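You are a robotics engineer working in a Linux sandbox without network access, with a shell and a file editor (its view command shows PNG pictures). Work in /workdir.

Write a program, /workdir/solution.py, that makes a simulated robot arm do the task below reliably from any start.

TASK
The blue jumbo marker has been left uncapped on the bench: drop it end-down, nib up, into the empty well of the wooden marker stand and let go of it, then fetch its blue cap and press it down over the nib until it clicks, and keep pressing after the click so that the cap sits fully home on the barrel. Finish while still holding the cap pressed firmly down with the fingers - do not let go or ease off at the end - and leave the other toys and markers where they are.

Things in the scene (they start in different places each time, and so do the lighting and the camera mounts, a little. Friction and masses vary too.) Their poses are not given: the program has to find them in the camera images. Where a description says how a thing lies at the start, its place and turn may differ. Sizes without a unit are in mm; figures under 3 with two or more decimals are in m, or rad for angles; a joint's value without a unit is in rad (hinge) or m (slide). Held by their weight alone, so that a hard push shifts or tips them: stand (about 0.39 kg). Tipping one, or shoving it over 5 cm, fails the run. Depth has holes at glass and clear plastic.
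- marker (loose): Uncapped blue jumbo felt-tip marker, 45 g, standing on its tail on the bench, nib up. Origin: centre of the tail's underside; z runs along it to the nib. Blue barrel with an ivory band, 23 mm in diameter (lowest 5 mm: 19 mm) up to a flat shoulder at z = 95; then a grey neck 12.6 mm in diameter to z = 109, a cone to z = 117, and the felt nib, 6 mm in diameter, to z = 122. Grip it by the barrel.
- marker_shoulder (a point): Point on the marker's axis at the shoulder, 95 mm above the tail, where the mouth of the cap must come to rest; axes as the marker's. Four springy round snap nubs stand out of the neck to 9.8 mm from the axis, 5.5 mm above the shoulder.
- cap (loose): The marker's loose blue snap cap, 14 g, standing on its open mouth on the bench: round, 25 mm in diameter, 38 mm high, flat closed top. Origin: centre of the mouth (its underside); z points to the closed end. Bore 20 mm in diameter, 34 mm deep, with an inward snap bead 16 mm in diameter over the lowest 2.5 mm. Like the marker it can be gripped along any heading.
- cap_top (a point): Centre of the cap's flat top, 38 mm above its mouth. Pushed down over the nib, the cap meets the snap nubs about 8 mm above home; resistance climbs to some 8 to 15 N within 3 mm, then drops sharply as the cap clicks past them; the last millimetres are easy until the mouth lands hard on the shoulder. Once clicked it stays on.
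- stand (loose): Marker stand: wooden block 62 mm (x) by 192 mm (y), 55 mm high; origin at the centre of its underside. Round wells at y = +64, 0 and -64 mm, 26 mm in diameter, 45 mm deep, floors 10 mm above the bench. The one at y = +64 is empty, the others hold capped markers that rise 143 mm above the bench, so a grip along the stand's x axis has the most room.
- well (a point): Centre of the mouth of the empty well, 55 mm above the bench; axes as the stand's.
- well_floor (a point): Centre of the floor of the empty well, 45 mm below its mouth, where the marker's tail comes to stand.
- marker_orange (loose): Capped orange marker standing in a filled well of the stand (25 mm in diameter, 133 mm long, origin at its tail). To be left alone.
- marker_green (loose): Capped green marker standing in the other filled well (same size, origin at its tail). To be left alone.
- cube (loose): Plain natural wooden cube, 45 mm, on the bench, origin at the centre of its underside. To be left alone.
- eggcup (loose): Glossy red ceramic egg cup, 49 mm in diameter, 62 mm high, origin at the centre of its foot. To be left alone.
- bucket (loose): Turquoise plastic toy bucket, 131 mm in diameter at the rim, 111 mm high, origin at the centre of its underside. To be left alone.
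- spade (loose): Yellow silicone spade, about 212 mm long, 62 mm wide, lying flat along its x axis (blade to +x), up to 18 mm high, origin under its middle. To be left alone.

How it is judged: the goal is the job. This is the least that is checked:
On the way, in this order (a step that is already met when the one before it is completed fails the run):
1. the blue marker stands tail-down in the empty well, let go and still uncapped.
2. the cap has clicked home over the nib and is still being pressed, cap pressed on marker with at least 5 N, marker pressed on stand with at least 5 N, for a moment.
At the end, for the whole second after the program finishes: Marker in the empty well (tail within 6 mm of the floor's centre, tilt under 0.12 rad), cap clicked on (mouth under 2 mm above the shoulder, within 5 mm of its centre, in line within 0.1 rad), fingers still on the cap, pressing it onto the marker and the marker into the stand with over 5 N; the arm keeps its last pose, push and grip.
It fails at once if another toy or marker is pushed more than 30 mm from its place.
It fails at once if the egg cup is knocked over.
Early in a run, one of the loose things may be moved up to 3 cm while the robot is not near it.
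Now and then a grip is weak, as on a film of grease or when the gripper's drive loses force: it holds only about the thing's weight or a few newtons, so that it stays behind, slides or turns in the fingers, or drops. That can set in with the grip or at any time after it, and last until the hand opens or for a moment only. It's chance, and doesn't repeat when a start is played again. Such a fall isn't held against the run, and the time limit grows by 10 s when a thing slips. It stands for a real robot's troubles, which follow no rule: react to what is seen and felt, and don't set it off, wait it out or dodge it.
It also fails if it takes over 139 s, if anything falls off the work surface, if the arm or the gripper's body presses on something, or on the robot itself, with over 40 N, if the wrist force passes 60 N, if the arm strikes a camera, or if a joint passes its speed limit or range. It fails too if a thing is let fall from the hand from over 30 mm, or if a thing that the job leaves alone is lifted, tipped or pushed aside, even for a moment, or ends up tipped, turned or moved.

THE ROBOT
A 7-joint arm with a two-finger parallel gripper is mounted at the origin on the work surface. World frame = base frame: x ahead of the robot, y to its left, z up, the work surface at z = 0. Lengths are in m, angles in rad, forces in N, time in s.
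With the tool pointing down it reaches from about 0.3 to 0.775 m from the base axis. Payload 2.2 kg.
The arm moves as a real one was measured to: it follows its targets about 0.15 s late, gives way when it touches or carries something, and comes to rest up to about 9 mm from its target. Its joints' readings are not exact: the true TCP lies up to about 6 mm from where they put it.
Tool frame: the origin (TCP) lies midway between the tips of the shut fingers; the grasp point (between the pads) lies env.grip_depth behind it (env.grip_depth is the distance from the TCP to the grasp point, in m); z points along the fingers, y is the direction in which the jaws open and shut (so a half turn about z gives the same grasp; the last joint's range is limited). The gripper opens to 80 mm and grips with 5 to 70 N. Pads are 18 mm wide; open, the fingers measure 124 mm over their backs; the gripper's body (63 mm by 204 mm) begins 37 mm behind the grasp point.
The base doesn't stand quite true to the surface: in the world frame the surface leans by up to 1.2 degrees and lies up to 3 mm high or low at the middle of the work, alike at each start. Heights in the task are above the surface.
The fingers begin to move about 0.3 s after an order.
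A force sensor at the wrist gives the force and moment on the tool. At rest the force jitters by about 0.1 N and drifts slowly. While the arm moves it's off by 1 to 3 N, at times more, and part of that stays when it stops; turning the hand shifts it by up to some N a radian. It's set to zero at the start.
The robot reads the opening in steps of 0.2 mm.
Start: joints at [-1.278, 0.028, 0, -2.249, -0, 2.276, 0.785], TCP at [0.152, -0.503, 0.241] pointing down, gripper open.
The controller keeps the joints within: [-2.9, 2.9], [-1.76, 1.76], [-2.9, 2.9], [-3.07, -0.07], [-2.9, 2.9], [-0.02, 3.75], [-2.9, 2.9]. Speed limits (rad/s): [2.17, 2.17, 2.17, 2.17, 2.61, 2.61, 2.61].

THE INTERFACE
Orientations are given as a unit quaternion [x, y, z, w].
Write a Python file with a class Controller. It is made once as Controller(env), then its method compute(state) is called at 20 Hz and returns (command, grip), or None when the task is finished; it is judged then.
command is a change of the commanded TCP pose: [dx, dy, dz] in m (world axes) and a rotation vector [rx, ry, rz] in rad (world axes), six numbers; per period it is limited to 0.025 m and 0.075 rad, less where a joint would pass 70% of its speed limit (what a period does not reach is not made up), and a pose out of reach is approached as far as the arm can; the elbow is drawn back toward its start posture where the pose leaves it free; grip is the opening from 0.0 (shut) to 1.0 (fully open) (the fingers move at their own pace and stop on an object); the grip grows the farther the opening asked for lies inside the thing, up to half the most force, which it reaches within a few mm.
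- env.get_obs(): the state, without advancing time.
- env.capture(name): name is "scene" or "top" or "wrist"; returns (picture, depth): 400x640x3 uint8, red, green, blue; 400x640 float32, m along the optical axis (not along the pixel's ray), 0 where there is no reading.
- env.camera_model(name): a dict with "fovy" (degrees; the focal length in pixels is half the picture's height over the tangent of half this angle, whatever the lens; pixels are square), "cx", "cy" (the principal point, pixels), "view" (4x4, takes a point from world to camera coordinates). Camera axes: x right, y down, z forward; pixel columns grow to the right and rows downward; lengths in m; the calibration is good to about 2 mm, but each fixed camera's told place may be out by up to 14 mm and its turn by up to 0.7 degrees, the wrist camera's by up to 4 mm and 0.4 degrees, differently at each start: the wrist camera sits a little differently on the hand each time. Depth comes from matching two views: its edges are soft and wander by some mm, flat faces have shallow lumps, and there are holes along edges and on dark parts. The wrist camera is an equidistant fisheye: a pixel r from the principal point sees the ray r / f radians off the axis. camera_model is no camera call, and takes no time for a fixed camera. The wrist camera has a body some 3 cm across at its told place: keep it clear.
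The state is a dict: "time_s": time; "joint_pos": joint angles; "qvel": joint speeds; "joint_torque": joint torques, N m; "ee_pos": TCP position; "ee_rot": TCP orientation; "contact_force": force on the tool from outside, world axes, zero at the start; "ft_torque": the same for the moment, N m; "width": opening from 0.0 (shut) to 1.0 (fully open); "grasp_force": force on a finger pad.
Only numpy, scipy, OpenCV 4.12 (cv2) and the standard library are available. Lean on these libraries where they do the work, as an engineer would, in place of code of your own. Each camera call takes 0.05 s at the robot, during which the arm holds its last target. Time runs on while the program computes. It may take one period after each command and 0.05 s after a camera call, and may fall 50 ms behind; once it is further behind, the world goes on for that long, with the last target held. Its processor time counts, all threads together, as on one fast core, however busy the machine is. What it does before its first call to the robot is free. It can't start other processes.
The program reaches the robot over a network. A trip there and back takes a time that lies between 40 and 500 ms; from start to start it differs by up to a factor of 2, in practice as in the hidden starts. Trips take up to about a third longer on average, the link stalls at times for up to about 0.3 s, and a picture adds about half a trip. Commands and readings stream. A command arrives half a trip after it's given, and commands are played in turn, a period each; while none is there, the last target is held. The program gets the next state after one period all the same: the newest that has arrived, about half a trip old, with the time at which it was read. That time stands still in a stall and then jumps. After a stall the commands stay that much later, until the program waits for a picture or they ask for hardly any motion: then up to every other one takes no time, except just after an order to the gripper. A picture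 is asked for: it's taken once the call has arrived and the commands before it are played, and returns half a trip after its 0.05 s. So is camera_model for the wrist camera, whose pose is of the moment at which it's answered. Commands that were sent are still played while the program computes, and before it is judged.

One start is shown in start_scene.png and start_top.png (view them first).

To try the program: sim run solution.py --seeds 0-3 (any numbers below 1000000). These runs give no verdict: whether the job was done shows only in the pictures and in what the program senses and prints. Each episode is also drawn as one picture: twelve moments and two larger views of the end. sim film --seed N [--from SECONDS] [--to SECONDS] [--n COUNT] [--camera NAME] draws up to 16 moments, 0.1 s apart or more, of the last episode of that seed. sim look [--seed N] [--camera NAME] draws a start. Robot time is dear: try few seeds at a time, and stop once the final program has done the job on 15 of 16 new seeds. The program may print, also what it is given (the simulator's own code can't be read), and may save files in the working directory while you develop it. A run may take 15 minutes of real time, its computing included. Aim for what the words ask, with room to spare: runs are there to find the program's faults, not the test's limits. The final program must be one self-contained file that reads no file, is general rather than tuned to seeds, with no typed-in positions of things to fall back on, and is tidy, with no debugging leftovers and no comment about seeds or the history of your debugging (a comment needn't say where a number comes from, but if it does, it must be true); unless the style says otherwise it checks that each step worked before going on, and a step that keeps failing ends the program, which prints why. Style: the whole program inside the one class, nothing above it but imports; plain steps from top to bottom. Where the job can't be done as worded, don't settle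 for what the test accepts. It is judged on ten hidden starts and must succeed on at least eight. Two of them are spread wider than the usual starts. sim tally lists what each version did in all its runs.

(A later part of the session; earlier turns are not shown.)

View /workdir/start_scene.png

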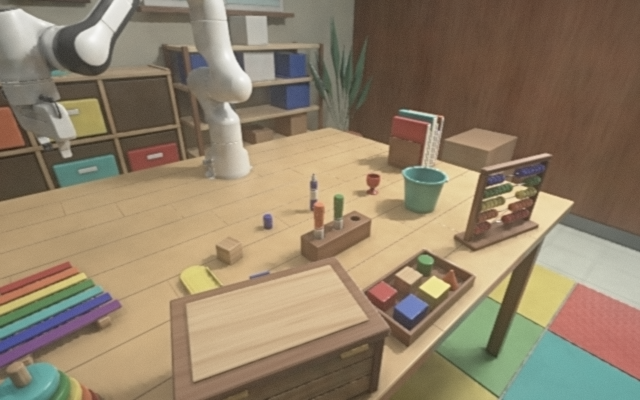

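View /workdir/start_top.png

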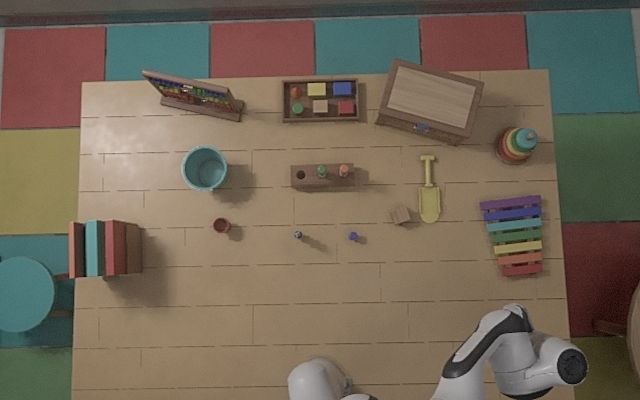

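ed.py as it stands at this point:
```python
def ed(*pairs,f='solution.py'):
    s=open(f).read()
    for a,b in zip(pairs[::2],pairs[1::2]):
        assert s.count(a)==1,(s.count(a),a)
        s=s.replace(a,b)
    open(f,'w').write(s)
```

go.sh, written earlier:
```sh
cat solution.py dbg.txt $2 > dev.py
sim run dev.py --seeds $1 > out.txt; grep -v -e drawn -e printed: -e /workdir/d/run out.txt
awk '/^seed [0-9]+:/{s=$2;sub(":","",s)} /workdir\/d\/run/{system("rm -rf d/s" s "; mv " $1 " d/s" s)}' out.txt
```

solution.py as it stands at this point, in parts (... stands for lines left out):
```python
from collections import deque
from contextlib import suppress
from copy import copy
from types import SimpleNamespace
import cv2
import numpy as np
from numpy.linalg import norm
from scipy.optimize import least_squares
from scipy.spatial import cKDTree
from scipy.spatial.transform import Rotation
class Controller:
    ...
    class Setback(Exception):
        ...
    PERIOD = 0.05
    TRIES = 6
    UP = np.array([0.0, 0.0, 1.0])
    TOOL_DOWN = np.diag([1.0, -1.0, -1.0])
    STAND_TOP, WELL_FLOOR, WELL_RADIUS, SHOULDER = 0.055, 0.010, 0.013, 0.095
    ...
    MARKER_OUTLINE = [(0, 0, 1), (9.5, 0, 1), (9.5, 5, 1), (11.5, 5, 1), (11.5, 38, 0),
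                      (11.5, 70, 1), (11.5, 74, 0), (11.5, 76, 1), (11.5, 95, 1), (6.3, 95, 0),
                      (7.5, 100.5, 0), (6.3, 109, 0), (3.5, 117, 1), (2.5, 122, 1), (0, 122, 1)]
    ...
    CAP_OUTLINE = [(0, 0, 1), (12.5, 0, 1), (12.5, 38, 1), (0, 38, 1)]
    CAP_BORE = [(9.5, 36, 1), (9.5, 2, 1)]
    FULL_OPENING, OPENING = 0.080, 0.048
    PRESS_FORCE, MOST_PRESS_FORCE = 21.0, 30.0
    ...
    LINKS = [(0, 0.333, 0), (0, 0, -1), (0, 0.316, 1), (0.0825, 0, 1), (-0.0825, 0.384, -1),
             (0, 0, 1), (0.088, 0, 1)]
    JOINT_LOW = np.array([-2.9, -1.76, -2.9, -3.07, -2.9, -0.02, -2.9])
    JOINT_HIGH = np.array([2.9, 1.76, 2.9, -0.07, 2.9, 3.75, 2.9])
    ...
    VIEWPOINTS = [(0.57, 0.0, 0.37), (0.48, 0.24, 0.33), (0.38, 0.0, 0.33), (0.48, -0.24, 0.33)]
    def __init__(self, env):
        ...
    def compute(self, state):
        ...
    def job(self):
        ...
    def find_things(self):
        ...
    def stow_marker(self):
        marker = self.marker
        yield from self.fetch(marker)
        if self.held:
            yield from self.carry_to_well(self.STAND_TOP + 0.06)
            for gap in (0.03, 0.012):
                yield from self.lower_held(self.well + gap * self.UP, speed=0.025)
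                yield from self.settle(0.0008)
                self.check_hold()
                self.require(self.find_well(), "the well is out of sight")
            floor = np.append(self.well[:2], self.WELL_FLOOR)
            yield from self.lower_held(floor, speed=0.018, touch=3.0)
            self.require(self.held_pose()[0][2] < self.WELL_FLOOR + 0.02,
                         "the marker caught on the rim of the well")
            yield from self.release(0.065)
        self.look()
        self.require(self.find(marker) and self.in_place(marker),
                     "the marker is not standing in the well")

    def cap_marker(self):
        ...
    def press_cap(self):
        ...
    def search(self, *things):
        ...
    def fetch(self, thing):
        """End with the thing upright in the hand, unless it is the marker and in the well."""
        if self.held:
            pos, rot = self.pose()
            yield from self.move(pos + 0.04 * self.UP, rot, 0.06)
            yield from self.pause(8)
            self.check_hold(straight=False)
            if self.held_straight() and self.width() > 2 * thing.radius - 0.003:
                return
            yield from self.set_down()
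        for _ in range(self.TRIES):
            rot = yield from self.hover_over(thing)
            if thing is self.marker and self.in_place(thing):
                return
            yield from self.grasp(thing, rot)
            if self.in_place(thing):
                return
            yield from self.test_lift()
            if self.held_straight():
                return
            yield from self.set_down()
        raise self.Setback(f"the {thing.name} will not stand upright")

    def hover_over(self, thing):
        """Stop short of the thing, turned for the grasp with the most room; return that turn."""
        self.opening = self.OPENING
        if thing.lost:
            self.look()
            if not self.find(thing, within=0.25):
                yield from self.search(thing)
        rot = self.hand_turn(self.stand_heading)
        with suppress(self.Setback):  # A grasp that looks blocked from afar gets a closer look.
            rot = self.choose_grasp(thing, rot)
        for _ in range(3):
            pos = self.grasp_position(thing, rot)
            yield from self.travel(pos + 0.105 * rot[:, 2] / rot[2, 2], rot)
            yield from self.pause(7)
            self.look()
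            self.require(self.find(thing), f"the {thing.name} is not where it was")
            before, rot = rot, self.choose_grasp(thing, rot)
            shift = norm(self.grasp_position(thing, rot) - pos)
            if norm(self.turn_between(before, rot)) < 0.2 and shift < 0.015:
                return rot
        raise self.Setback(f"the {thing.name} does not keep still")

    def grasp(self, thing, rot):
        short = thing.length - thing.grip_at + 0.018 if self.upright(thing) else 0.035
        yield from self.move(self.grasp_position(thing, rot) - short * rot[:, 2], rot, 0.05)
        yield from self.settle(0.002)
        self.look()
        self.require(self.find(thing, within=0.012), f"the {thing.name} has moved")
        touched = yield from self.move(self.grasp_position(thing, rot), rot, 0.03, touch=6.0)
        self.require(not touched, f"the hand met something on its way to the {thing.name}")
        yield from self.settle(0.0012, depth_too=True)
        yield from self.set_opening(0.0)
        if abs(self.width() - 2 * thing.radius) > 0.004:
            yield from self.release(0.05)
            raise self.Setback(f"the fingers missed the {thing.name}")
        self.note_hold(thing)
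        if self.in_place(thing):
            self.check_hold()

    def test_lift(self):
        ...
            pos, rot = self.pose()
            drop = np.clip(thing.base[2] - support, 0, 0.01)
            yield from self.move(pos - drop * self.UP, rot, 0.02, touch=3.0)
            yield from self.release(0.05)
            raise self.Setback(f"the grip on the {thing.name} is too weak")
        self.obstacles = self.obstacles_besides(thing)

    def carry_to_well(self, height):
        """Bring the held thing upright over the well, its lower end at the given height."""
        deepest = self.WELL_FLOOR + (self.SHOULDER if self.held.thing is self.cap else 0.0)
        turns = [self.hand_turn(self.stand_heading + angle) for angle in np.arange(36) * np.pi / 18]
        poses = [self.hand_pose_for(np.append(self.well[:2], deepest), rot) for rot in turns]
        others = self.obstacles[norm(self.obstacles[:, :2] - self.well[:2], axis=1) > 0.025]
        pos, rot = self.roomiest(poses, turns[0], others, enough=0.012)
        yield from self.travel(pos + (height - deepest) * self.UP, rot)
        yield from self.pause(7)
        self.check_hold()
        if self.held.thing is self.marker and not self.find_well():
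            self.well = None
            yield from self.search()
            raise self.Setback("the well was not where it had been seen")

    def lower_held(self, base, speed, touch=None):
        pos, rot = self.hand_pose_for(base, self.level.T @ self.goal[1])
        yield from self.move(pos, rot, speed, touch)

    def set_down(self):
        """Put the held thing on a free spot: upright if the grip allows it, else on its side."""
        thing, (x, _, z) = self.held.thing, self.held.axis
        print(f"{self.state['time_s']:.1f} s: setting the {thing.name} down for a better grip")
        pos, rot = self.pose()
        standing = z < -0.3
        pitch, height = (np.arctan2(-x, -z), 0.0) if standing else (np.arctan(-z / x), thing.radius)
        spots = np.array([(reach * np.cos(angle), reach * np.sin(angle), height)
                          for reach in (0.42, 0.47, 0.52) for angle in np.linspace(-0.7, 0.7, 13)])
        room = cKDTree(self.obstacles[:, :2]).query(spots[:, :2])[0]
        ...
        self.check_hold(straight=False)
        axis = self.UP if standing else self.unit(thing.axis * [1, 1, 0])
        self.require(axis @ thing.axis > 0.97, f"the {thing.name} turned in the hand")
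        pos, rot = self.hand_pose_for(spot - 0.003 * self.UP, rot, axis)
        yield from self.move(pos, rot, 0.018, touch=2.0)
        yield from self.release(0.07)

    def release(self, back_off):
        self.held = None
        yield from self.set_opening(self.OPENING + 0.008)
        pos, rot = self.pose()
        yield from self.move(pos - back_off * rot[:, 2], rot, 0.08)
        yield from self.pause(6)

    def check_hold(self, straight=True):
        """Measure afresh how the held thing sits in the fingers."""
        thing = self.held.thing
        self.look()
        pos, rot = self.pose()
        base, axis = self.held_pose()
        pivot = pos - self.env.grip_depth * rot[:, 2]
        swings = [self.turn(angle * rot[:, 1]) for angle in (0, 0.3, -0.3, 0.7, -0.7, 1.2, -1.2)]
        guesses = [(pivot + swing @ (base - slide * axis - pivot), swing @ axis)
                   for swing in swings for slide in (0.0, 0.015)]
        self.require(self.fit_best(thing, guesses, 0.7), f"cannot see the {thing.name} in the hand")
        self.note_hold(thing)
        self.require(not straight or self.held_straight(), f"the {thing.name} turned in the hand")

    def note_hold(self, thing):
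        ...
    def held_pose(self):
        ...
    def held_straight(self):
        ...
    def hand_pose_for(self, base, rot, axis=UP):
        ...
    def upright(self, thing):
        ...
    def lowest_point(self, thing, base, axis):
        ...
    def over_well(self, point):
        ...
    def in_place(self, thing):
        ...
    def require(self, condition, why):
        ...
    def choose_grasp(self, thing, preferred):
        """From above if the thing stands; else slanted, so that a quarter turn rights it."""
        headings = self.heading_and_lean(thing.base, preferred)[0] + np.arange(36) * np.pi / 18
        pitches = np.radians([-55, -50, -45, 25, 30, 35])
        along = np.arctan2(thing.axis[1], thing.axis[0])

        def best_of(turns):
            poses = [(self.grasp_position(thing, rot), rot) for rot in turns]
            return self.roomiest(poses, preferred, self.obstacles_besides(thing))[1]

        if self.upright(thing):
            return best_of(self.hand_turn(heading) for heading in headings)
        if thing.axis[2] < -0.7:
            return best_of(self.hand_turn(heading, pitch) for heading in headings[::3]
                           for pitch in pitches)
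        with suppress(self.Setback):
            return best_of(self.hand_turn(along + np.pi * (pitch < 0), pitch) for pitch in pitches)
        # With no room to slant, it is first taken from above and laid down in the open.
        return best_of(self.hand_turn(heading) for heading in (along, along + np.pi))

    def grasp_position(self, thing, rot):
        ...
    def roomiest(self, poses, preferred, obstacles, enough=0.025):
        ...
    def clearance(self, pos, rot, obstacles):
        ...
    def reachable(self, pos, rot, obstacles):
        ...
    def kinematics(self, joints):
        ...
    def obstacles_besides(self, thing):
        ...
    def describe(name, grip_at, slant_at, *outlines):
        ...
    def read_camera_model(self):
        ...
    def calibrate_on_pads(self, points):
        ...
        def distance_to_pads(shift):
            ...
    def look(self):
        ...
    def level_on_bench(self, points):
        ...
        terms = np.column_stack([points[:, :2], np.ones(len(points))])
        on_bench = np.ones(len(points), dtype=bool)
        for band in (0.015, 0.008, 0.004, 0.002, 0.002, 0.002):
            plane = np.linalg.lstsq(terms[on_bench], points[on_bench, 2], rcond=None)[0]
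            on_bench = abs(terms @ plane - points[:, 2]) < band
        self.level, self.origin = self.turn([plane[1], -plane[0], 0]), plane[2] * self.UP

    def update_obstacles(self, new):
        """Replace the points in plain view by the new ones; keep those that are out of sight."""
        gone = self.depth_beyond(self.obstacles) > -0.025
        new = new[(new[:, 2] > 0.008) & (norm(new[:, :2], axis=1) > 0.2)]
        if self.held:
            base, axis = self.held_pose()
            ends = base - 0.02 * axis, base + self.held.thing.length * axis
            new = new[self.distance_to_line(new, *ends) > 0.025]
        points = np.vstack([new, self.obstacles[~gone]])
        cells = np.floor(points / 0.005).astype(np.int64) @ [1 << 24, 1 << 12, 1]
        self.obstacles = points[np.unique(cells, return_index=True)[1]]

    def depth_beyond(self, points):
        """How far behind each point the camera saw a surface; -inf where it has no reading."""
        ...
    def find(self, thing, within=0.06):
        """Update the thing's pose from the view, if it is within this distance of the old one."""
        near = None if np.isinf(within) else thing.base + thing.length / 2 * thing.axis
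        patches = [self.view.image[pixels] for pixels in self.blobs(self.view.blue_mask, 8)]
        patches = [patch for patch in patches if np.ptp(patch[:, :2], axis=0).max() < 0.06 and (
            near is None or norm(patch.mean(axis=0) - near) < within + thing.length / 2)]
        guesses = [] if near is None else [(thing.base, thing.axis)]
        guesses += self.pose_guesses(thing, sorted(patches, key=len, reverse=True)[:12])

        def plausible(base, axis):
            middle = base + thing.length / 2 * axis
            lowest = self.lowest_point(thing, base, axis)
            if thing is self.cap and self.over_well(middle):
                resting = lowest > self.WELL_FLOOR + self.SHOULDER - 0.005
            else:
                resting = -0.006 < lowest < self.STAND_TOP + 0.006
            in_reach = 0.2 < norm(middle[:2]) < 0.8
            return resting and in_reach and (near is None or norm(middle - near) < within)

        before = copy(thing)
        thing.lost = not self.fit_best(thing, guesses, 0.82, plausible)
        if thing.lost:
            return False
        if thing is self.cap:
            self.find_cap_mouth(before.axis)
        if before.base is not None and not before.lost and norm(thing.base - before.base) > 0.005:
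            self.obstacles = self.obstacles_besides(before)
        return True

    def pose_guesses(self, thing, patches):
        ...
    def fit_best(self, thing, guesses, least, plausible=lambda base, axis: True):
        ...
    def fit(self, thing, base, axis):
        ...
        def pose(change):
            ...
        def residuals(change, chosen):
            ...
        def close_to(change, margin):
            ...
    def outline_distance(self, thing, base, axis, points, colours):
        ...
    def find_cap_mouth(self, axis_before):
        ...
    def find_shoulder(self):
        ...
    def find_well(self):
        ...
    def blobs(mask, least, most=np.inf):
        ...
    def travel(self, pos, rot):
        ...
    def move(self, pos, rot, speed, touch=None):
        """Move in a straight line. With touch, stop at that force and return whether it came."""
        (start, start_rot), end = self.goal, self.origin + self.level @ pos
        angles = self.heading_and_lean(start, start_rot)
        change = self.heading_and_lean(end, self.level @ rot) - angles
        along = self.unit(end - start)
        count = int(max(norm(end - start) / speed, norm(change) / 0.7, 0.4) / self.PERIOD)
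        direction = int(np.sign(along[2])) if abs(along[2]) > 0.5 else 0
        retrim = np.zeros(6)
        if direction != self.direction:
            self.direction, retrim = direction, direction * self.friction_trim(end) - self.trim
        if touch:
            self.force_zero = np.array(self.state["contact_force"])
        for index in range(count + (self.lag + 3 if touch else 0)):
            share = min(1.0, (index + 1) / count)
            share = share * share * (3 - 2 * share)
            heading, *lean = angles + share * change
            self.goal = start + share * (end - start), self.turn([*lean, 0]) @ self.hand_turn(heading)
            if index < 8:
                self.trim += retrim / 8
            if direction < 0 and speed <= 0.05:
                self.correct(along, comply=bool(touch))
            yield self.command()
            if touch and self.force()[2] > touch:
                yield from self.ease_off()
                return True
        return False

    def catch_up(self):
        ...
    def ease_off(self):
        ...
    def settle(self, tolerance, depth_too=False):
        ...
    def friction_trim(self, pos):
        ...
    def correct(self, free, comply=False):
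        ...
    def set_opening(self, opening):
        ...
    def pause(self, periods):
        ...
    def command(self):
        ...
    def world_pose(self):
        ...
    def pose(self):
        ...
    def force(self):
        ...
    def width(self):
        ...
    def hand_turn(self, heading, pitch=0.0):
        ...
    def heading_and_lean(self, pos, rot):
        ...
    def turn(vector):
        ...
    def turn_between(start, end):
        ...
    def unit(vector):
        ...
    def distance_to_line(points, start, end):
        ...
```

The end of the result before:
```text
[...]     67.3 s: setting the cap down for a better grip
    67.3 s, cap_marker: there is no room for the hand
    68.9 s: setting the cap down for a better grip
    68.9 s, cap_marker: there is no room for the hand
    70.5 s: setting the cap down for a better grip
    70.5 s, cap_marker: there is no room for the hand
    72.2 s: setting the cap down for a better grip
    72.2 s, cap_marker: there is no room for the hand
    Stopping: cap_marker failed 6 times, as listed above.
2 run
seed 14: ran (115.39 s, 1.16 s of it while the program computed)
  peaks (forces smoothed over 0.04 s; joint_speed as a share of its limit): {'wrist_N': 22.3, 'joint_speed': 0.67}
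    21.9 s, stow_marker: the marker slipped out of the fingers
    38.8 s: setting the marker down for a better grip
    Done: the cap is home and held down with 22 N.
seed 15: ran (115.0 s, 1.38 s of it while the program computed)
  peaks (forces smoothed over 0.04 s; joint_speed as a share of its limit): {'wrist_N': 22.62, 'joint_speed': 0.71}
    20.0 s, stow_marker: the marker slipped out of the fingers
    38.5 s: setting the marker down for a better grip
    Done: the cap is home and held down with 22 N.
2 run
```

```bash
cd /workdir; for s in 12 13; do echo == $s; awk '$1>50&&$1<66' d/s$s/log | tr -s ' '| cut -c1-170; done;  for s in 14 15; do echo == $s; awk '$1>20&&$1<66' d/s$s/log | tr -s ' '| cut -c1-170; done; awk '$1>38&&$1<56&&NR%4==0' d/s15/trace | tr -s ' ' | cut -c1-150; sim film --seed 15 --from 27 --to 58 --n 16 --camera scene | tee o2; cp $(awk '{print $NF}' o2|tail -1) v0.png
```

View /workdir/v0.png

```text
== 12
52.0 look 14 tcp [478.3 263.5 111.8] lag 12 q [ 0.7 0.4 -0.1 -2. -0.3 2.1 0.2]
52.0 cap True [0.82, 1.0] [459.7 243.1 -0.1] [ 1.7 -1.3 100. ]
52.0 room 89.4 [ 80.9 -24.7 3.9] 12844
55.4 look 15 tcp [468. 286.8 116.6] lag 12 q [ 0.7 0.5 -0.1 -2. -0.3 2.1 0.2]
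55.4 cap True [1.0, 1.0, 0.59, 0.45, 0.7, 0.65] [459.9 242.7 37.9] [ 0.6 -0.1 -100. ]
55.4 room 90.3 [ 80.9 -24.7 3.9] 12408
58.5 look 16 tcp [462.3 254.4 45.1] lag 12 q [ 0.7 0.6 -0.1 -2.1 -0.3 2.3 0.2]
58.5 cap True [1.0, 1.0, 0.64, 0.71, 0.72, 0.66] [458.3 242.4 37.7] [ 0.8 -0.2 -100. ]
61.6 held [ -7.1 -1.1 -23.3] [41.5 1.3 90.9] w 24.6 gf 35.0
63.0 look 17 tcp [460. 238.4 20.2] lag 12 q [ 0.7 0.6 -0.2 -2.1 -0.3 2.4 0.2]
63.0 cap True [0.99] [460.4 241.5 44.2] [ 0.1 -0.7 -100. ]
63.0 held [ -7.2 -0.1 -23.2] [41.1 0.3 91.1] w 24.6 gf 35.0
64.7 look 18 tcp [461. 237. 57.2] lag 12 q [ 0.7 0.5 -0.2 -2.1 -0.3 2.3 0.2]
64.7 cap True [1.0] [461.6 240.2 81.2] [ 0.1 -0.7 -100. ]
64.7 held [ -7.2 -0. -23.1] [41.5 0.3 91. ] w 24.6 gf 35.0
== 13
50.9 look 13 tcp [597.9 169.1 195.7] lag 11 q [ 0.4 0.3 -0.1 -2. 0. 2.4 -0.7]
50.9 cap True [0.0, 1.0] [468.9 167.5 0.1] [ -0.8 -2.2 100. ]
50.9 room 42.0 [ 52.3 -19.8 15.3] 15347
54.9 look 14 tcp [496.5 204.4 116.1] lag 11 q [ 0.6 0.5 -0.1 -2. -0.2 2.1 0.4]
54.9 cap True [0.5, 1.0] [445.2 168.7 -0.2] [ -0.6 -1. 100. ]
54.9 room 36.5 [ 52.3 -19.8 15.3] 14482
57.4 look 15 tcp [473.1 206.9 114. ] lag 11 q [ 0.6 0.4 -0.1 -2.1 -0.2 2.1 0.5]
57.4 cap True [1.0, 1.0, 0.65, 0.73, 0.69, 0.48] [445.5 169.6 37.8] [ 0.3 1.3 -100. ]
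57.4 room 36.8 [ 52.3 -19.8 15.3] 14338
60.3 look 16 tcp [452.9 179. 46. ] lag 11 q [ 0.5 0.5 -0.1 -2.1 -0.2 2.3 0.5]
60.3 cap True [1.0, 1.0] [442.7 169.8 -0.2] [ -0.6 -0.2 100. ]
64.3 held [ -7. -0.5 -23.9] [42.5 1. 90.5] w 24.5 gf 35.0
65.7 look 17 tcp [440.9 166.4 19.4] lag 11 q [ 0.5 0.5 -0.1 -2.2 -0.2 2.3 0.5]
65.7 cap True [1.0] [443. 168.9 44. ] [ -0.4 -0.3 -100. ]
65.7 held [ -7.5 -0.1 -23.7] [41.9 0.6 90.8] w 24.5 gf 35.0
== 14
22.6 look 6 tcp [577. -8.1 249.6] lag 13 q [-0.3 0.1 0.3 -2.1 -0.1 2.3 -1.2]
22.6 marker True [0.0, 0.76, 0.98] [ 475.9 -231.5 11.6] [38. 92.5 -0.1]
22.6 room 15.9 [ 67.7 -23.1 9.5] 14721
25.8 look 7 tcp [ 518.3 -127.8 108.4] lag 13 q [-0.1 0.3 -0.1 -2.2 -0.6 2.4 -0.1]
25.8 marker True [0.99, 0.7, 0.99] [ 456.6 -252. 11.5] [37.3 92.8 -0.1]
25.8 room 27.4 [ 68.1 -23.2 9.3] 14330
28.5 look 8 tcp [ 499.1 -148.4 110.5] lag 13 q [-0.1 0.3 -0.1 -2.3 -0.6 2.4 -0.1]
28.5 marker True [0.99, 0.72, 0.99] [ 456.1 -251.6 11.7] [37.1 92.9 -0.3]
28.5 room 24.0 [ 68.2 -23.2 9.3] 14375
33.5 look 9 tcp [ 486. -180.5 41.1] lag 13 q [-0. 0.5 -0.3 -2.3 -0.6 2.6 -0.1]
33.5 marker True [0.99, 0.6, 0.97, 0.4, 0.24] [ 454.2 -250.4 11.6] [36.7 93. -0.2]
37.3 held [-58.1 0.8 24.2] [ 90.5 -1.7 -42.5] w 22.1 gf 35.0
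38.8 look 10 tcp [ 478.7 -192.2 13.9] lag 13 q [ 0. 0.6 -0.3 -2.3 -0.6 2.7 -0.1]
38.8 marker True [0.99] [ 454.6 -250.6 16.7] [38.3 92.4 0.5]
38.8 held [-58.5 0.4 24.2] [ 90.5 -0.2 -42.6] w 22.1 gf 35.0
38.8 room 85.8 [ 60. 56.1 -32.4] 14443
44.6 look 11 tcp [ 469.5 -234.7 95.4] lag 13 q [-0.9 0.6 0.1 -2.1 1.1 1.9 -1.9]
44.6 marker True [0.99] [ 471.5 -230.7 32.8] [-1.2 -3.1 99.9]
44.6 held [-55.5 -0. 29.4] [ 90.1 0.2 -43.5] w 21.1 gf 34.9
49.8 room 105.8 [114.6 0. 0. ] 17008
53.5 look 12 tcp [ 463.5 -231. 179. ] lag 13 q [-0.8 0.1 0.3 -2.4 -0. 2.5 -1.7]
53.5 marker True [0.99] [ 470.7 -233.7 0.6] [ 0.1 -0.4 100. ]
53.5 room 100.6 [114.6 0. 0. ] 16490
58.2 look 13 tcp [ 471.2 -233.7 131.3] lag 13 q [-0.5 0.2 0.1 -2.4 -0.1 2.6 -1.6]
58.2 marker True [0.99] [ 470.4 -232.2 0.6] [ 0. -0.2 100. ]
61.8 held [ 1.3 -0.5 82.5] [ -0.8 -0.3 -100. ] w 21.9 gf 35.0
63.3 look 14 tcp [ 470.9 -233.2 90. ] lag 13 q [-0.5 0.3 0. -2.3 -0. 2.7 -1.6]
63.3 marker True [0.99] [ 468.9 -232.2 7.7] [ 1.9 0.5 100. ]
63.3 held [ 2. -0.8 82.3] [ -0.7 1.2 -100. ] w 21.9 gf 35.0
63.3 room 2.5 [134.6 0. 0. ] 16437
== 15
20.7 look 6 tcp [661.6 125.1 250. ] lag 12 q [ 0. 0.4 0.2 -1.7 -0.1 2.2 -0.6]
20.7 marker True [0.0, 0.23, 0.27, 0.22, 0.72, 0.24, 0.94] [525.7 -74.8 11.4] [55. 83.5 -0.5]
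20.7 room 8.9 [ 56.6 -20.9 13.8] 14167
24.3 look 7 tcp [587.7 19.4 109.5] lag 12 q [ 0.2 0.5 -0.1 -1.8 -0.3 2.1 0.1]
24.3 marker True [0.29, 0.17, 0.09, 0.14, 0.68, 0.17, 0.98] [ 503.2 -100.2 11.6] [53.7 84.3 -0.5]
24.3 room 7.8 [ 57.5 -21.1 13.4] 13520
27.0 look 8 tcp [563.9 -4.3 110.1] lag 12 q [ 0.2 0.5 -0.1 -2. -0.3 2.2 0.1]
27.0 marker True [1.0, 0.16, 0.08, 0.14, 0.72, 0.17, 0.99] [502.7 -98.8 11.6] [54.2 84.1 -0.4]
27.0 room 9.0 [ 57.2 -29.4 19. ] 13486
32.3 look 9 tcp [548.2 -30.9 37.9] lag 12 q [ 0.3 0.7 -0.2 -1.9 -0.4 2.2 0.2]
32.3 marker True [0.98, 0.17, 0.06, 0.13, 0.48, 0.16, 0.95] [500.4 -97.7 11.9] [53.9 84.2 -0.7]
37.0 held [-50.9 0.4 33. ] [ 81.7 -0.9 -57.7] w 22.1 gf 35.0
38.5 look 10 tcp [534.5 -47.1 15. ] lag 12 q [ 0.3 0.7 -0.3 -1.9 -0.4 2.2 0.2]
38.5 marker True [0.98] [501.6 -97.9 17. ] [54.3 84. 0.3]
38.5 held [-50.5 0.5 33.5] [ 81.3 -0.8 -58.2] w 22.1 gf 35.0
38.5 room 32.2 [ 60. 47.1 -27.2] 13514
44.2 look 11 tcp [417.4 87.7 86.8] lag 12 q [ 0.2 0.2 -0.1 -2.7 1.9 2.4 -2. ]
44.2 marker True [0.98] [413.2 81.4 26.7] [ 5. 7.3 99.6]
44.2 held [-50.5 0.4 33.5] [ 81.2 -0.7 -58.4] w 22.1 gf 35.0
49.6 room 97.1 [92.9 0. 0. ] 14069
52.2 look 12 tcp [411.2 96. 176.8] lag 12 q [-0.1 -0.2 0.3 -2.7 0.3 2.6 -0.8]
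52.2 marker True [0.98] [423.4 98.5 0.1] [ -1.3 0.1 100. ]
52.2 room 99.4 [92.9 0. 0. ] 13865
56.7 look 13 tcp [423.4 99.9 135.5] lag 12 q [ 0.1 0. 0.1 -2.6 -0.1 2.7 -0.5]
56.7 marker True [0.98] [420.6 103.3 -0. ] [ 0.4 -0.3 100. ]
61.7 held [ 1.1 -0.2 81.8] [ -1.1 -0.2 -100. ] w 21.9 gf 35.0
63.1 look 14 tcp [418.9 102.4 93.1] lag 12 q [ 0.2 0.1 0. -2.6 -0.1 2.8 -0.5]
63.1 marker True [0.98] [416. 102.7 11.2] [ 3.4 0.6 99.9]
63.1 held [ 2. -0.9 81.9] [ -1.3 1. -100. ] w 21.9 gf 35.0
63.1 room 1.6 [-57.1 0. 0. ] 13654
39.27 [535.1 -47.2 18.8] err [ 2.2 -0.4 -12.2] [-2. -2.9 -5.8] trim [-4. 0.3 2. 1.6 17.9 0. ] F [-0.1 -0.1 -1.4] w 22.1 35 [-200.2 -271.7 20.8]
40.07 [537.7 -45.5 128.5] err [ 4.8 1.2 -12.3] [-10. 7.5 -19.5] trim [-2.5 0.2 1.2 1. 11.2 0. ] F [ 1.6 0.1 -0.5] w 22.1 35 [-198.3 -269.6 130. ]
40.87 [530.6 -41.4 164.5] err [ 8.3 -7.3 -4. ] [-497.1 293.5 -41. ] trim [-0. -0. -0. 0. 0. 0.] F [ 0.6 -0.4 0.1] w 22.1 35 [-205.2 -265.6 163.7]
41.67 [473.3 29.2 161. ] err [10.7 -7. -7.5] [-525.1 375.7 -20.3] trim [-0. -0. -0. 0. 0. 0.] F [ 0.1 1.5 -2.4] w 22.1 35 [-254.8 -182.1 121. ]
42.47 [421.9 80.7 156.5] err [ 10. -15.3 -11.9] [-178.2 135.5 -4.1] trim [ 1.9 0.5 -1. 2.1 -8.7 0. ] F [-1.1 -1.1 -1.2] w 22.1 35 [-289.1 -105.9 97.9]
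43.27 [410.4 90.1 133.3] err [ 0.9 -9.1 15.3] [-95.4 58.3 -0.3] trim [ 3.9 1. -2. 4.3 -17.5 0. ] F [-1.7 -0.6 -0.6] w 22.1 35 [-296.1 -91.6 73.4]
44.76 [417.4 88. 86.8] err [0.1 0.1 0.3] [-21. 15.9 1.8] trim [ 3.9 0.9 -2. 4.3 -17.5 0. ] F [ 0.3 -0.1 -0.2] w 22.1 35 [-289. -92.2 26.7]
45.56 [415.3 93.5 75.3] err [1.9 0.1 3.2] [-32.4 11.6 3.3] trim [ 2.5 -0. -2. 4.3 -17.4 0. ] F [0. 0.4 0.2] w 22.1 35 [-288.8 -84.7 14.9]
46.36 [410.7 98.6 60.4] err [ 1.2 -0.4 2.7] [ 1.6 -15.5 2.5] trim [ 1.5 -0.6 -1.9 4.3 -17.4 0. ] F [-0.2 0. 1.8] w 22.1 35 [-291.5 -77.1 -0.1]
47.16 [410.9 99.1 60.7] err [1.5 0. 0.3] [ 10.1 -21.3 0.7] trim [ 1.4 -0.6 -1.9 4.3 -17.3 0. ] F [-0.2 -0. -0.1] w 22.1 35 [-290.9 -76.1 0.2]
47.96 [411.4 99.6 61.6] err [1.9 0.6 1.1] [ 16.3 -23.8 -1.3] trim [ 1.4 -0.6 -1.9 4.3 -17.3 0. ] F [0. 0.1 0.3] w 22.8 0 
48.76 [411.7 99.9 62.2] err [2.3 0.9 1.8] [ 13.4 -17. -1.6] trim [-3.3 -0.6 1.5 -1.6 13.4 0. ] F [ 0.1 -0.4 0.4] w 56.1 0 
49.56 [397.4 66. 80.6] err [ 9.9 5.4 -12.1] [-10.5 1.2 -9.2] trim [-4. -0.6 2. -2.5 17.8 0. ] F [-1.2 -0.8 0.8] w 56.1 0 
50.36 [384.9 51. 101.1] err [ 1.3 -2.1 -5.5] [ 502.8 -101.1 -200.5] trim [-4. -0.6 2. -2.5 17.8 0. ] F [-0.8 -0.9 -0.7] w 55.2 0 
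51.16 [403.6 85.8 157.4] err [ 2.1 1.5 -6.4] [ 418.3 -147.5 -200.4] trim [-4. -0.6 2. -2.5 17.8 0. ] F [-0.1 -0.7 0.4] w 47.9 0 
52.71 [411.1 96.4 176.9] err [-0.1 0.4 0. ] [ 53.4 -7.6 -19.1] trim [ 3.9 0.8 -2. 4.2 -17.5 0. ] F [ 0. -0.1 0.6] w 47.9 0 
53.51 [414.3 96.8 146.4] err [-6.9 -1.3 9.1] [22.4 4.5 -9.5] trim [ 6.4 1.2 -1.9 4.2 -17.5 0. ] F [-0.1 -0.7 0.9] w 47.9 0 
54.31 [422.9 98.5 135. ] err [0.5 0. 3.8] [-2. 6.8 -1.9] trim [ 7.9 1.6 -1.8 4.2 -18.4 0. ] F [-0.3 -0.4 0.6] w 47.9 0 
55.11 [423.5 98.9 134.9] err [1.1 0.3 3.6] [-1.9 6.7 -1.7] trim [ 6.9 1.5 -1.8 4.2 -18.4 0. ] F [-0.5 -0.5 1.1] w 47.9 0 
55.91 [423.5 98.9 134.9] err [1.1 0.4 3.6] [-2.1 6.7 -1.4] trim [ 5.9 1.2 -1.9 4.2 -18.4 0. ] F [-0. -0.4 0.8] w 47.9 0 
picture: /workdir/pics/part_0_15.png
```

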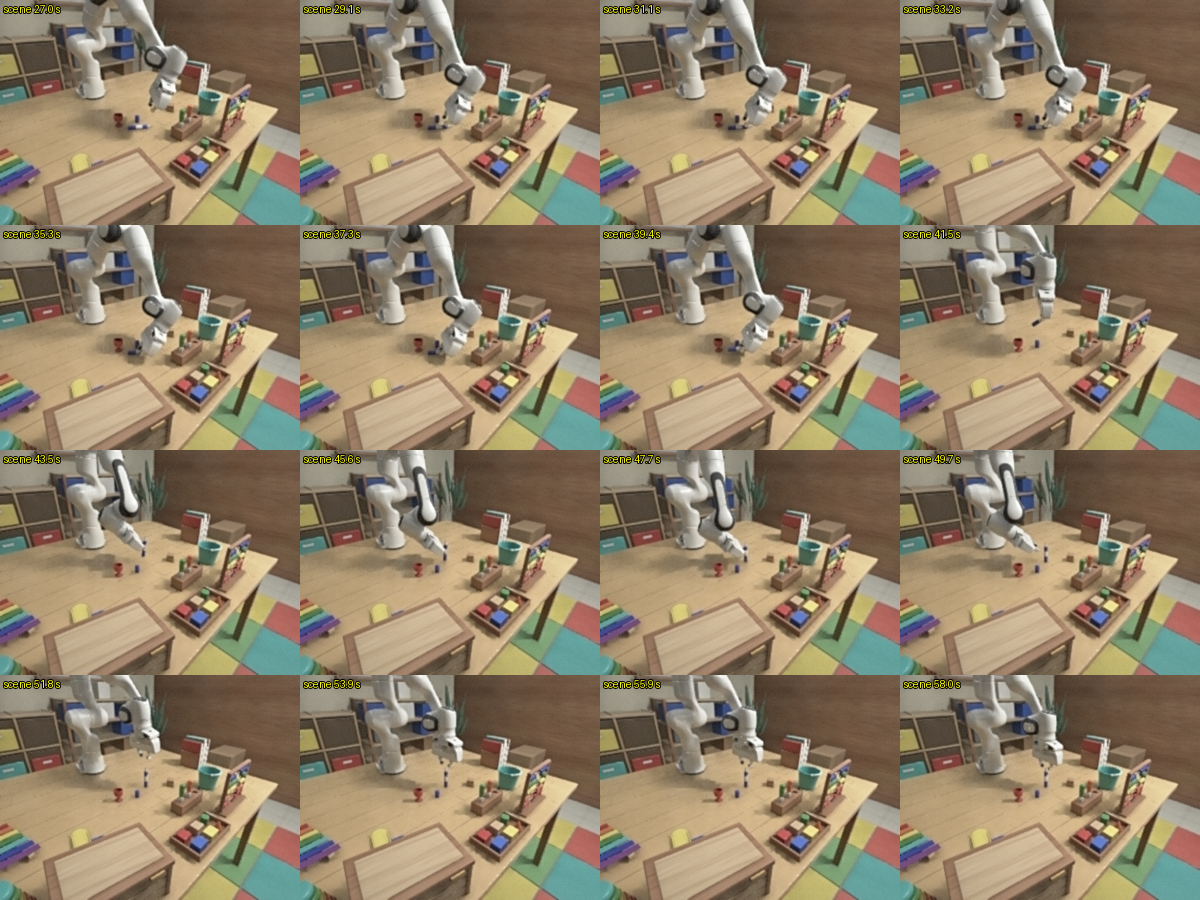

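```bash
cd /workdir; python3 - <<'E'
from ed import ed
s=open('solution.py').read()
def between(a,b): return s[s.index(a):s.index(b)]
ed(between("    def carry_to_well","    def lower_held"),
'''    def carry_to_well(self, height):
        """Bring the held thing upright over the well, its lower end at the given height."""
        thing = self.held.thing
        pos, rot = self.pose_over_well(height)
        yield from self.travel(pos, rot)
        yield from self.pause(7)
        self.check_hold()
        if thing is self.marker and not self.find_well():
            self.well = None
            yield from self.search()
            raise self.Setback("the well was not where it had been seen")
        deepest = self.WELL_FLOOR + (self.SHOULDER if thing is self.cap else 0.0)
        pos, better = self.pose_over_well(deepest)
        if norm(self.turn_between(rot, better)) > 0.1:
            yield from self.move(pos + (height - deepest) * self.UP, better, 0.1)

    def pose_over_well(self, height):
        """If there is room: jaws across the stand, camera on the side away from the other markers."""
        turns = [self.hand_turn(self.stand_heading + angle) for angle in np.arange(36) * np.pi / 18]
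        poses = [self.hand_pose_for(np.append(self.well[:2], height), rot) for rot in turns]
        others = self.obstacles[norm(self.obstacles[:, :2] - self.well[:2], axis=1) > 0.025]
        return self.roomiest(poses, turns[0], others, enough=0.008)

''',
between("    def update_obstacles","        if self.held:\n            base, axis"),
'''    def update_obstacles(self, new):
        """Replace the points in plain view from above by the new ones; keep the others."""
        def from_above(points):
            sight = self.view.eye - points
            return sight[:, 2] > 0.55 * norm(sight, axis=1)

        gone = from_above(self.obstacles) & (self.depth_beyond(self.obstacles) > -0.025)
        new = new[from_above(new) & (new[:, 2] > 0.008) & (norm(new[:, :2], axis=1) > 0.2)]
''',
"""        if before.base is not None and not before.lost and norm(thing.base - before.base) > 0.005:
""","""        moved = before.base is not None and norm(thing.base - before.base) > 0.005
        if moved and self.lowest_point(thing, before.base, before.axis) < 0.005:
""",
"""        if thing.lost:
            self.look()
""","""        if thing.lost:
            yield from self.pause(8)
            self.look()
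""",
"""            shift = norm(self.grasp_position(thing, rot) - pos)
            if norm(self.turn_between(before, rot)) < 0.2 and shift < 0.015:
                return rot
""","""            shift = norm(hover_position() - pos)
            if norm(self.turn_between(before, rot)) < 0.4 and shift < 0.04:
                if shift > 0.008 or norm(self.turn_between(before, rot)) > 0.1:
                    yield from self.move(hover_position(), rot, 0.07)
                return rot
""",
"""        for _ in range(3):
            pos = self.grasp_position(thing, rot)
            yield from self.travel(pos + 0.105 * rot[:, 2] / rot[2, 2], rot)
""","""
        def hover_position():
            return self.grasp_position(thing, rot) + 0.105 * rot[:, 2] / rot[2, 2]

        for _ in range(3):
            pos = hover_position()
            yield from self.travel(pos, rot)
""",
"""        yield from self.settle(0.002)
""","""        yield from self.settle(0.003)
""",
"""        touched = yield from self.move(self.grasp_position(thing, rot), rot, 0.03, touch=6.0)
""","""        pos = self.grasp_position(thing, rot)
        self.require(self.clearance(pos, rot, self.obstacles_besides(thing)) > 0,
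                     f"something is in the way of the {thing.name}")
        touched = yield from self.move(pos, rot, 0.03, touch=6.0)
""",
"        pitches = np.radians([-55, -50, -45, 25, 30, 35])\n",
"        pitches = np.radians([-55, 36] if thing is self.cap else [-48, -40, -30, 25, 35])\n",
"""    def release(self, back_off):
        self.held = None
""","""    def release(self, back_off):
        if self.held:
            base, axis = self.held_pose()
            self.obstacles = np.vstack([self.obstacles, base + self.held.thing.length * axis])
        self.held = None
""","self.fit_best(thing, guesses, 0.7)","self.fit_best(thing, guesses, 0.6)",
"""        count = int(max(norm(end - start) / speed, norm(change) / 0.7, 0.4) / self.PERIOD)
""","""        duration = max(norm(end - start) / speed, norm(change / [0.8, 0.55, 0.55]), 0.4)
        count = round(duration / self.PERIOD)
""")
E
cat > weak.txt <<'E'

B2=Controller
class Controller(B2):
    weak=None
    def press_cap(s):
        if s.weak is None: s.weak=True
        yield from super().press_cap()
    def compute(s,st):
        c=super().compute(st)
        if s.weak and s.opening>0: s.weak=False
        return (c[0],.0247/.08) if s.weak and c is not None else c
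E
bash go.sh 12-13 dc.txt;  bash go.sh 18 weak.txt;  for s in 12 13 18; do echo == $s; awk '$1>30' d/s$s/log | grep -v look| tr -s ' '| cut -c1-130; done
```

```text
seed 12: stopped at 139.01 s: out of time (139.01 s, 1.85 s of it while the program computed)
  peaks (forces smoothed over 0.04 s; joint_speed as a share of its limit): {'wrist_N': 4.02, 'joint_speed': 0.59}
    47.5 s, cap_marker: the cap slipped out of the fingers
    60.0 s: setting the cap down for a better grip
    76.4 s: setting the cap down for a better grip
    93.1 s: setting the cap down for a better grip
    109.9 s: setting the cap down for a better grip
    126.9 s: setting the cap down for a better grip
seed 13: stopped at 149.01 s: out of time (149.01 s, 1.88 s of it while the program computed)
  peaks (forces smoothed over 0.04 s; joint_speed as a share of its limit): {'wrist_N': 4.44, 'joint_speed': 0.57}
    49.2 s, cap_marker: the cap slipped out of the fingers
    62.9 s: setting the cap down for a better grip
    86.1 s: setting the cap down for a better grip
    100.9 s: setting the cap down for a better grip
    116.0 s: setting the cap down for a better grip
    131.1 s: setting the cap down for a better grip
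    147.2 s: setting the cap down for a better grip
2 run
seed 18: ran (66.14 s, 1.63 s of it while the program computed)
  peaks (forces smoothed over 0.04 s; joint_speed as a share of its limit): {'wrist_N': 3.19, 'joint_speed': 0.68}
    37.3 s, cap_marker: there is no room for the hand
    39.7 s, cap_marker: the cap is not where it was
    47.5 s, cap_marker: the cap is not where it was
    55.3 s, cap_marker: the cap is not where it was
    63.1 s, cap_marker: there is no room for the hand
    64.6 s, cap_marker: the cap is not where it was
    Stopping: cap_marker failed 6 times, as listed above.
1 run
== 12
34.4 marker True [0.98] [642.6 102.5 9.9] [ -0.1 -0.3 100. ]
34.4 room 35.3 [80.9 0. 0. ] 10250
37.2 cap True [1.0] [552.3 281.2 -0.1] [ -1.2 -1.4 100. ]
37.2 room 33.2 [80.9 0. 0. ] 10708
40.6 cap True [1.0] [549.8 281. -0.3] [ -0.2 -1. 100. ]
43.4 held [ 0. -0.8 22. ] [ -1. -0.1 -100. ] w 24.3 gf 35.0
44.8 cap True [1.0] [551.6 280.4 7.3] [ 0.2 -0.4 100. ]
44.8 held [-0.2 -0.2 21.9] [ -0.7 0.2 -100. ] w 24.3 gf 35.0
44.8 room 70.5 [80.9 0. 0. ] 10624
48.5 cap True [0.0, 0.0, 0.22, 0.17, 0.8, 0.9, 0.87, 0.9] [469.7 236. 12.6] [89.3 44.9 0.6]
48.5 room 66.7 [26.7 0. 0. ] 10630
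51.6 cap True [1.0, 0.75, 0.88, 0.82, 0.91] [505.1 260.1 12.5] [-88.7 -46.3 0.2]
51.6 room 64.6 [27.5 0. 0. ] 10782
54.4 cap True [1.0, 0.69, 0.82, 0.74, 0.54] [503.5 260.5 12.5] [-88.2 -47.1 0.2]
58.6 held [21.5 -0.1 -3.8] [-100. 0.8 0.1] w 24.5 gf 35.0
60.0 cap True [1.0] [502.8 259.8 19.1] [-89.1 -45.4 0.8]
60.0 held [20.5 0.1 -3.5] [-100. -1.1 -0.1] w 24.5 gf 35.0
60.0 room 106.8 [20. 0. -0.] 10814
62.6 cap True [1.0] [464.2 233.7 39.4] [-93.7 -35. 0.9]
62.6 held [20.5 0. -3.5] [-100. -0.5 -0.8] w 24.5 gf 35.0
67.5 room 105.6 [20.4 0. 0. ] 10829
69.0 cap True [1.0, 0.83, 0.79, 0.87, 0.83] [467.1 232.9 12.6] [-93.9 -34.4 0.1]
69.0 room 102.4 [20.1 0. 0. ] 11016
71.9 cap True [1.0, 0.78, 0.73, 0.82, 0.78] [466.5 233.6 12.6] [-93.8 -34.7 -0.3]
75.0 held [21.1 0.1 -3. ] [-100. -0.5 0.1] w 24.3 gf 35.0
76.4 cap True [1.0] [465.6 233.5 19. ] [-93.7 -35. 0.7]
76.4 held [20.3 -0.1 -2.7] [-100. -0.2 -0.4] w 24.3 gf 35.0
76.4 room 103.8 [20. 0.1 -0.2] 11028
77.9 cap True [1.0] [464.1 232.6 39.3] [-93.8 -34.6 1.3]
77.9 held [20.2 -0. -2.6] [-100. -0.5 -0.7] w 24.3 gf 35.0
83.3 room 103.7 [20.2 0. 0. ] 11028
84.7 cap True [1.0, 0.83, 0.8, 0.89, 0.85] [466.9 233.8 12.5] [-93.7 -35. -0.3]
84.7 room 102.2 [20.5 0. 0. ] 10985
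87.5 cap True [1.0, 0.76, 0.74, 0.43, 0.76] [466.5 234.4 12.5] [-93.9 -34.4 0.4]
91.7 held [21.5 0.1 -3.6] [-100. -0.6 -0.4] w 24.5 gf 35.0
93.1 cap True [1.0] [465.6 234.2 19. ] [-93.9 -34.3 1. ]
93.1 held [20.7 0. -3.4] [-100. -0.7 -0.5] w 24.5 gf 35.0
93.1 room 104.5 [20. 0.1 -0.3] 11013
94.6 cap True [1.0] [463.9 233.3 39.3] [-94. -34.1 0.9]
94.6 held [20.8 0.1 -3.4] [-100. -0.7 -0.5] w 24.5 gf 35.0
100.0 room 104.1 [20. 0. 0.] 11015
101.4 cap True [1.0, 0.84, 0.79, 0.87, 0.85] [467. 233.5 12.6] [-93.5 -35.6 -0.1]
101.4 room 102.0 [20.8 0. 0. ] 10974
104.2 cap True [1.0, 0.77, 0.74, 0.62, 0.78] [466.7 234. 12.4] [-93.7 -34.9 0.3]
108.5 held [21.5 -0.1 -3.6] [-100. -0.1 -0.3] w 24.5 gf 35.0
109.9 cap True [0.99] [465.9 233.7 18.9] [-93.6 -35.2 1.1]
109.9 held [20.8 -0.1 -3.4] [-100. 0.3 -0.6] w 24.5 gf 35.0
109.9 room 105.0 [20. 0.1 -0.3] 11012
111.5 cap True [1.0] [464.1 232.8 39.3] [-93.7 -35. 0.9]
111.5 held [20.8 0. -3.4] [-100. 0.2 -0.6] w 24.5 gf 35.0
116.8 room 103.5 [20.6 0. 0. ] 11009
118.2 cap True [1.0, 0.83, 0.8, 0.88, 0.84] [467.1 233.5 12.6] [-93.6 -35.2 -0.4]
118.2 room 102.0 [20.6 0. 0. ] 10963
121.1 cap True [1.0, 0.8, 0.73, 0.67, 0.79] [466.8 233.9 12.6] [-93.9 -34.4 -0. ]
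125.5 held [21.6 -0.6 -3.9] [-100. -0.5 0.1] w 24.5 gf 35.0
126.9 cap True [1.0] [466.1 233. 18.9] [-93.8 -34.8 1.1]
126.9 held [20.8 0. -3.5] [-100. -0. -0.6] w 24.5 gf 35.0
126.9 room 103.8 [20. 0.1 -0.3] 10997
128.4 cap True [0.99] [464.4 232.2 39.3] [-93.9 -34.4 1.1]
128.4 held [20.7 0. -3.4] [-100. -0.3 -0.7] w 24.5 gf 35.0
133.8 room 103.0 [20.3 0. 0. ] 10999
135.3 cap True [1.0, 0.83, 0.79, 0.88, 0.83] [467.2 233.9 12.8] [-94. -34. -0.8]
135.3 room 103.1 [19.9 0. 0. ] 10979
138.1 cap True [1.0, 0.8, 0.72, 0.64, 0.79] [466.5 234.4 12.6] [-94.3 -33.4 -0.2]
== 13
34.9 marker True [0.98] [717.7 75.8 10.1] [ -0.4 -0.2 100. ]
34.9 room 14.1 [-37.7 0. 0. ] 10418
38.9 cap True [1.0] [507.2 256. 0. ] [ -2.7 -1.3 100. ]
38.9 room 47.8 [-37.7 0. 0. ] 10548
42.5 cap True [1.0] [503.5 255.3 -0.1] [ -1.2 0.5 100. ]
45.3 held [ 0. 0.4 21.9] [ -1.3 1.1 -100. ] w 24.3 gf 35.0
46.6 cap True [1.0] [502.6 256. 7. ] [ 0.5 0. 100. ]
46.6 held [-1. -0. 21.8] [ -0. 0.9 -100. ] w 24.3 gf 35.0
46.6 room 70.8 [52.3 0. 0. ] 10274
50.2 cap False [0.0, 0.23, 0.24]
52.2 cap True [0.83, 0.72, 0.72, 0.92, 0.98, 0.96, 0.99] [419.8 198.4 12.7] [-89.4 -44.9 0.1]
52.2 room 7.2 [26.7 0. 0. ] 10355
55.4 cap True [1.0, 0.76, 0.93, 0.82, 0.93] [417.8 213.9 12.8] [-87. -49.4 -0.7]
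55.4 room 8.0 [29.6 0. 0. ] 10709
58.5 cap True [1.0, 0.73, 0.87, 0.8, 0.9] [416.4 213.6 12.5] [-87.8 -47.9 0.6]
61.6 held [-22.9 -0.2 -3.4] [100. 0.8 0.4] w 24.3 gf 35.0
62.9 cap True [1.0] [382.1 193.7 19.3] [87.8 47.8 -1.1]
62.9 held [-24.1 0.1 -3. ] [100. 0.1 0.5] w 24.3 gf 35.0
62.9 room 50.8 [-80. -0.3 -0. ] 10738
67.4 cap True [1.0] [391.6 256.8 39.9] [ 17.1 -98.5 0.1]
67.4 held [-23.8 0.2 -3. ] [100. 0.8 0.5] w 24.3 gf 35.0
72.5 room 100.7 [99.8 0. 0. ] 10738
77.4 cap True [1.0, 0.99, 0.79, 0.98, 0.74] [396.6 260.8 12.8] [ 18.5 -98.3 -1. ]
77.4 room 99.9 [100.7 0. 0. ] 10899
80.8 cap True [1.0, 0.67, 0.7, 0.93, 0.7] [394.7 261.1 12.5] [ 17.9 -98.4 0.7]
84.8 held [21.8 -0.5 -3.6] [-100. 0.3 -0.8] w 24.5 gf 34.9
86.1 cap True [1.0] [395.8 260.3 19.1] [ 17.5 -98.5 0.7]
86.1 held [21.7 -0. -3.5] [-100. 0.7 -0.7] w 24.5 gf 34.9
86.1 room 98.7 [100. 0.4 0.1] 10899
87.5 cap True [1.0] [392.9 257. 39.8] [ 17.3 -98.5 0.9]
87.5 held [21.6 -0. -3.5] [-100. 0.7 -0.9] w 24.5 gf 34.9
92.4 room 99.6 [100.1 0. 0. ] 10899
93.8 cap True [1.0, 1.0, 0.78, 0.97, 0.76] [394.2 259.6 12.5] [ 17.9 -98.4 0.5]
93.8 room 98.7 [100.3 0. 0. ] 10903
96.5 cap True [1.0, 0.68, 0.69, 0.94, 0.67] [393.9 260. 12.6] [ 16.5 -98.6 0.4]
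99.5 held [21.8 -0.9 -2.6] [-100. -0. -0.9] w 24.3 gf 35.0
100.9 cap True [1.0] [395. 260. 19.2] [ 17.1 -98.5 0.9]
100.9 held [21.9 -0. -2.5] [-100. 0.7 -1.1] w 24.3 gf 35.0
100.9 room 98.0 [100. 0.6 0.1] 10903
102.3 cap True [1.0] [392.6 257.6 39.7] [ 17.8 -98.4 0.8]
102.3 held [21.8 0. -2.4] [-100. 1.2 -1.1] w 24.3 gf 35.0
107.5 room 98.4 [100.3 0. 0. ] 10903
108.9 cap True [1.0, 0.98, 0.78, 0.95, 0.74] [395.1 258.9 12.7] [ 19.4 -98.1 -0.6]
108.9 room 99.3 [101.2 0. 0. ] 10895
111.6 cap True [1.0, 0.69, 0.66, 0.96, 0.69] [394.8 259.4 12.6] [ 16.8 -98.6 0.4]
114.7 held [21.9 -0.8 -2.6] [-100. -1.1 -0.8] w 24.3 gf 35.0
116.0 cap True [1.0] [395.5 259.4 19.2] [ 19.4 -98.1 0.9]
116.0 held [22. -0.2 -2.4] [-100. 1.5 -1.1] w 24.3 gf 35.0
116.0 room 99.1 [100. 0.6 0.1] 10895
117.5 cap True [1.0] [392.7 257.1 39.8] [ 19.1 -98.1 0.7]
117.5 held [22.1 -0.2 -2.5] [-100. 1.8 -1. ] w 24.3 gf 35.0
122.7 room 100.2 [101.2 0. 0. ] 10895
124.0 cap True [0.99, 0.98, 0.76, 0.94, 0.76] [395.1 259.1 12.6] [ 20. -98. -0.4]
124.0 room 100.0 [101.5 0. 0. ] 10880
126.7 cap True [1.0, 0.67, 0.7, 0.92, 0.68] [394.5 259.9 12.6] [ 18.8 -98.2 0.3]
129.8 held [21.9 -1.1 -2.7] [-100. 0.5 -0.8] w 24.3 gf 35.0
131.1 cap True [1.0] [395.6 259.7 19.2] [ 19.6 -98.1 0.6]
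131.1 held [21.6 -0.1 -2.5] [-100. 1.3 -0.9] w 24.3 gf 35.0
131.1 room 100.0 [100. 0.5 0.1] 10880
132.5 cap True [1.0] [392.5 257.4 39.8] [ 19.1 -98.1 0.4]
132.5 held [21.7 0. -2.5] [-100. 1. -0.7] w 24.3 gf 35.0
137.7 room 100.1 [101.1 0. 0. ] 10880
139.1 cap True [1.0, 0.99, 0.78, 0.96, 0.76] [395.5 258.7 12.6] [ 18.8 -98.2 -0.1]
139.1 room 99.4 [100.9 0. 0. ] 10886
141.8 cap True [1.0, 0.67, 0.7, 0.93, 0.67] [394.7 259.2 12.6] [ 19.1 -98.2 0.5]
145.8 held [22. -0.6 -3.5] [-100. 0.9 -0.9] w 24.5 gf 35.0
147.2 cap True [1.0] [395.3 259.1 19.2] [ 19.1 -98.2 0.8]
147.2 held [22. -0. -3.3] [-100. 0.9 -1. ] w 24.5 gf 35.0
147.2 room 99.6 [100. 0.6 0.1] 10886
148.6 cap True [1.0] [392.6 257.1 39.6] [ 19.1 -98.2 1.3]
148.6 held [22. -0.1 -3.2] [-100. 1. -1.5] w 24.5 gf 35.0
== 18
34.1 marker True [0.98] [711.9 120.8 10.3] [ -0.1 -0.3 100. ]
37.3 cap True [1.0] [621.4 389.9 0.1] [ -1.7 0.9 100. ]
39.7 cap False [0.81, 0.8, 0.31, 0.56, 0.48, 0.63]
40.8 cap False [0.77, 0.76, 0.57, 0.53, 0.32, 0.29]
44.1 cap True [0.75, 1.0] [619.9 379.2 -0.2] [-4.7 -1.6 99.9]
47.5 cap False [0.73, 0.72, 0.55, 0.5, 0.52, 0.57]
48.6 cap False [0.64, 0.63, 0.25, 0.47, 0.48, 0.51]
51.9 cap True [0.75, 1.0] [620.4 379.9 0.1] [-9.7 -2.7 99.5]
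55.3 cap False [0.82, 0.8, 0.31, 0.58, 0.49, 0.46]
56.4 cap False [0.8, 0.78, 0.31, 0.55, 0.48, 0.64]
59.7 cap True [0.77, 1.0] [618.4 379.2 0.4] [-3.5 0.5 99.9]
63.1 cap True [0.86, 0.86, 0.39, 0.36, 0.63, 0.4] [624.6 390.3 0.4] [-3.4 -0.9 99.9]
64.6 cap False [0.63, 0.63, 0.31, 0.44, 0.47, 0.5]
```

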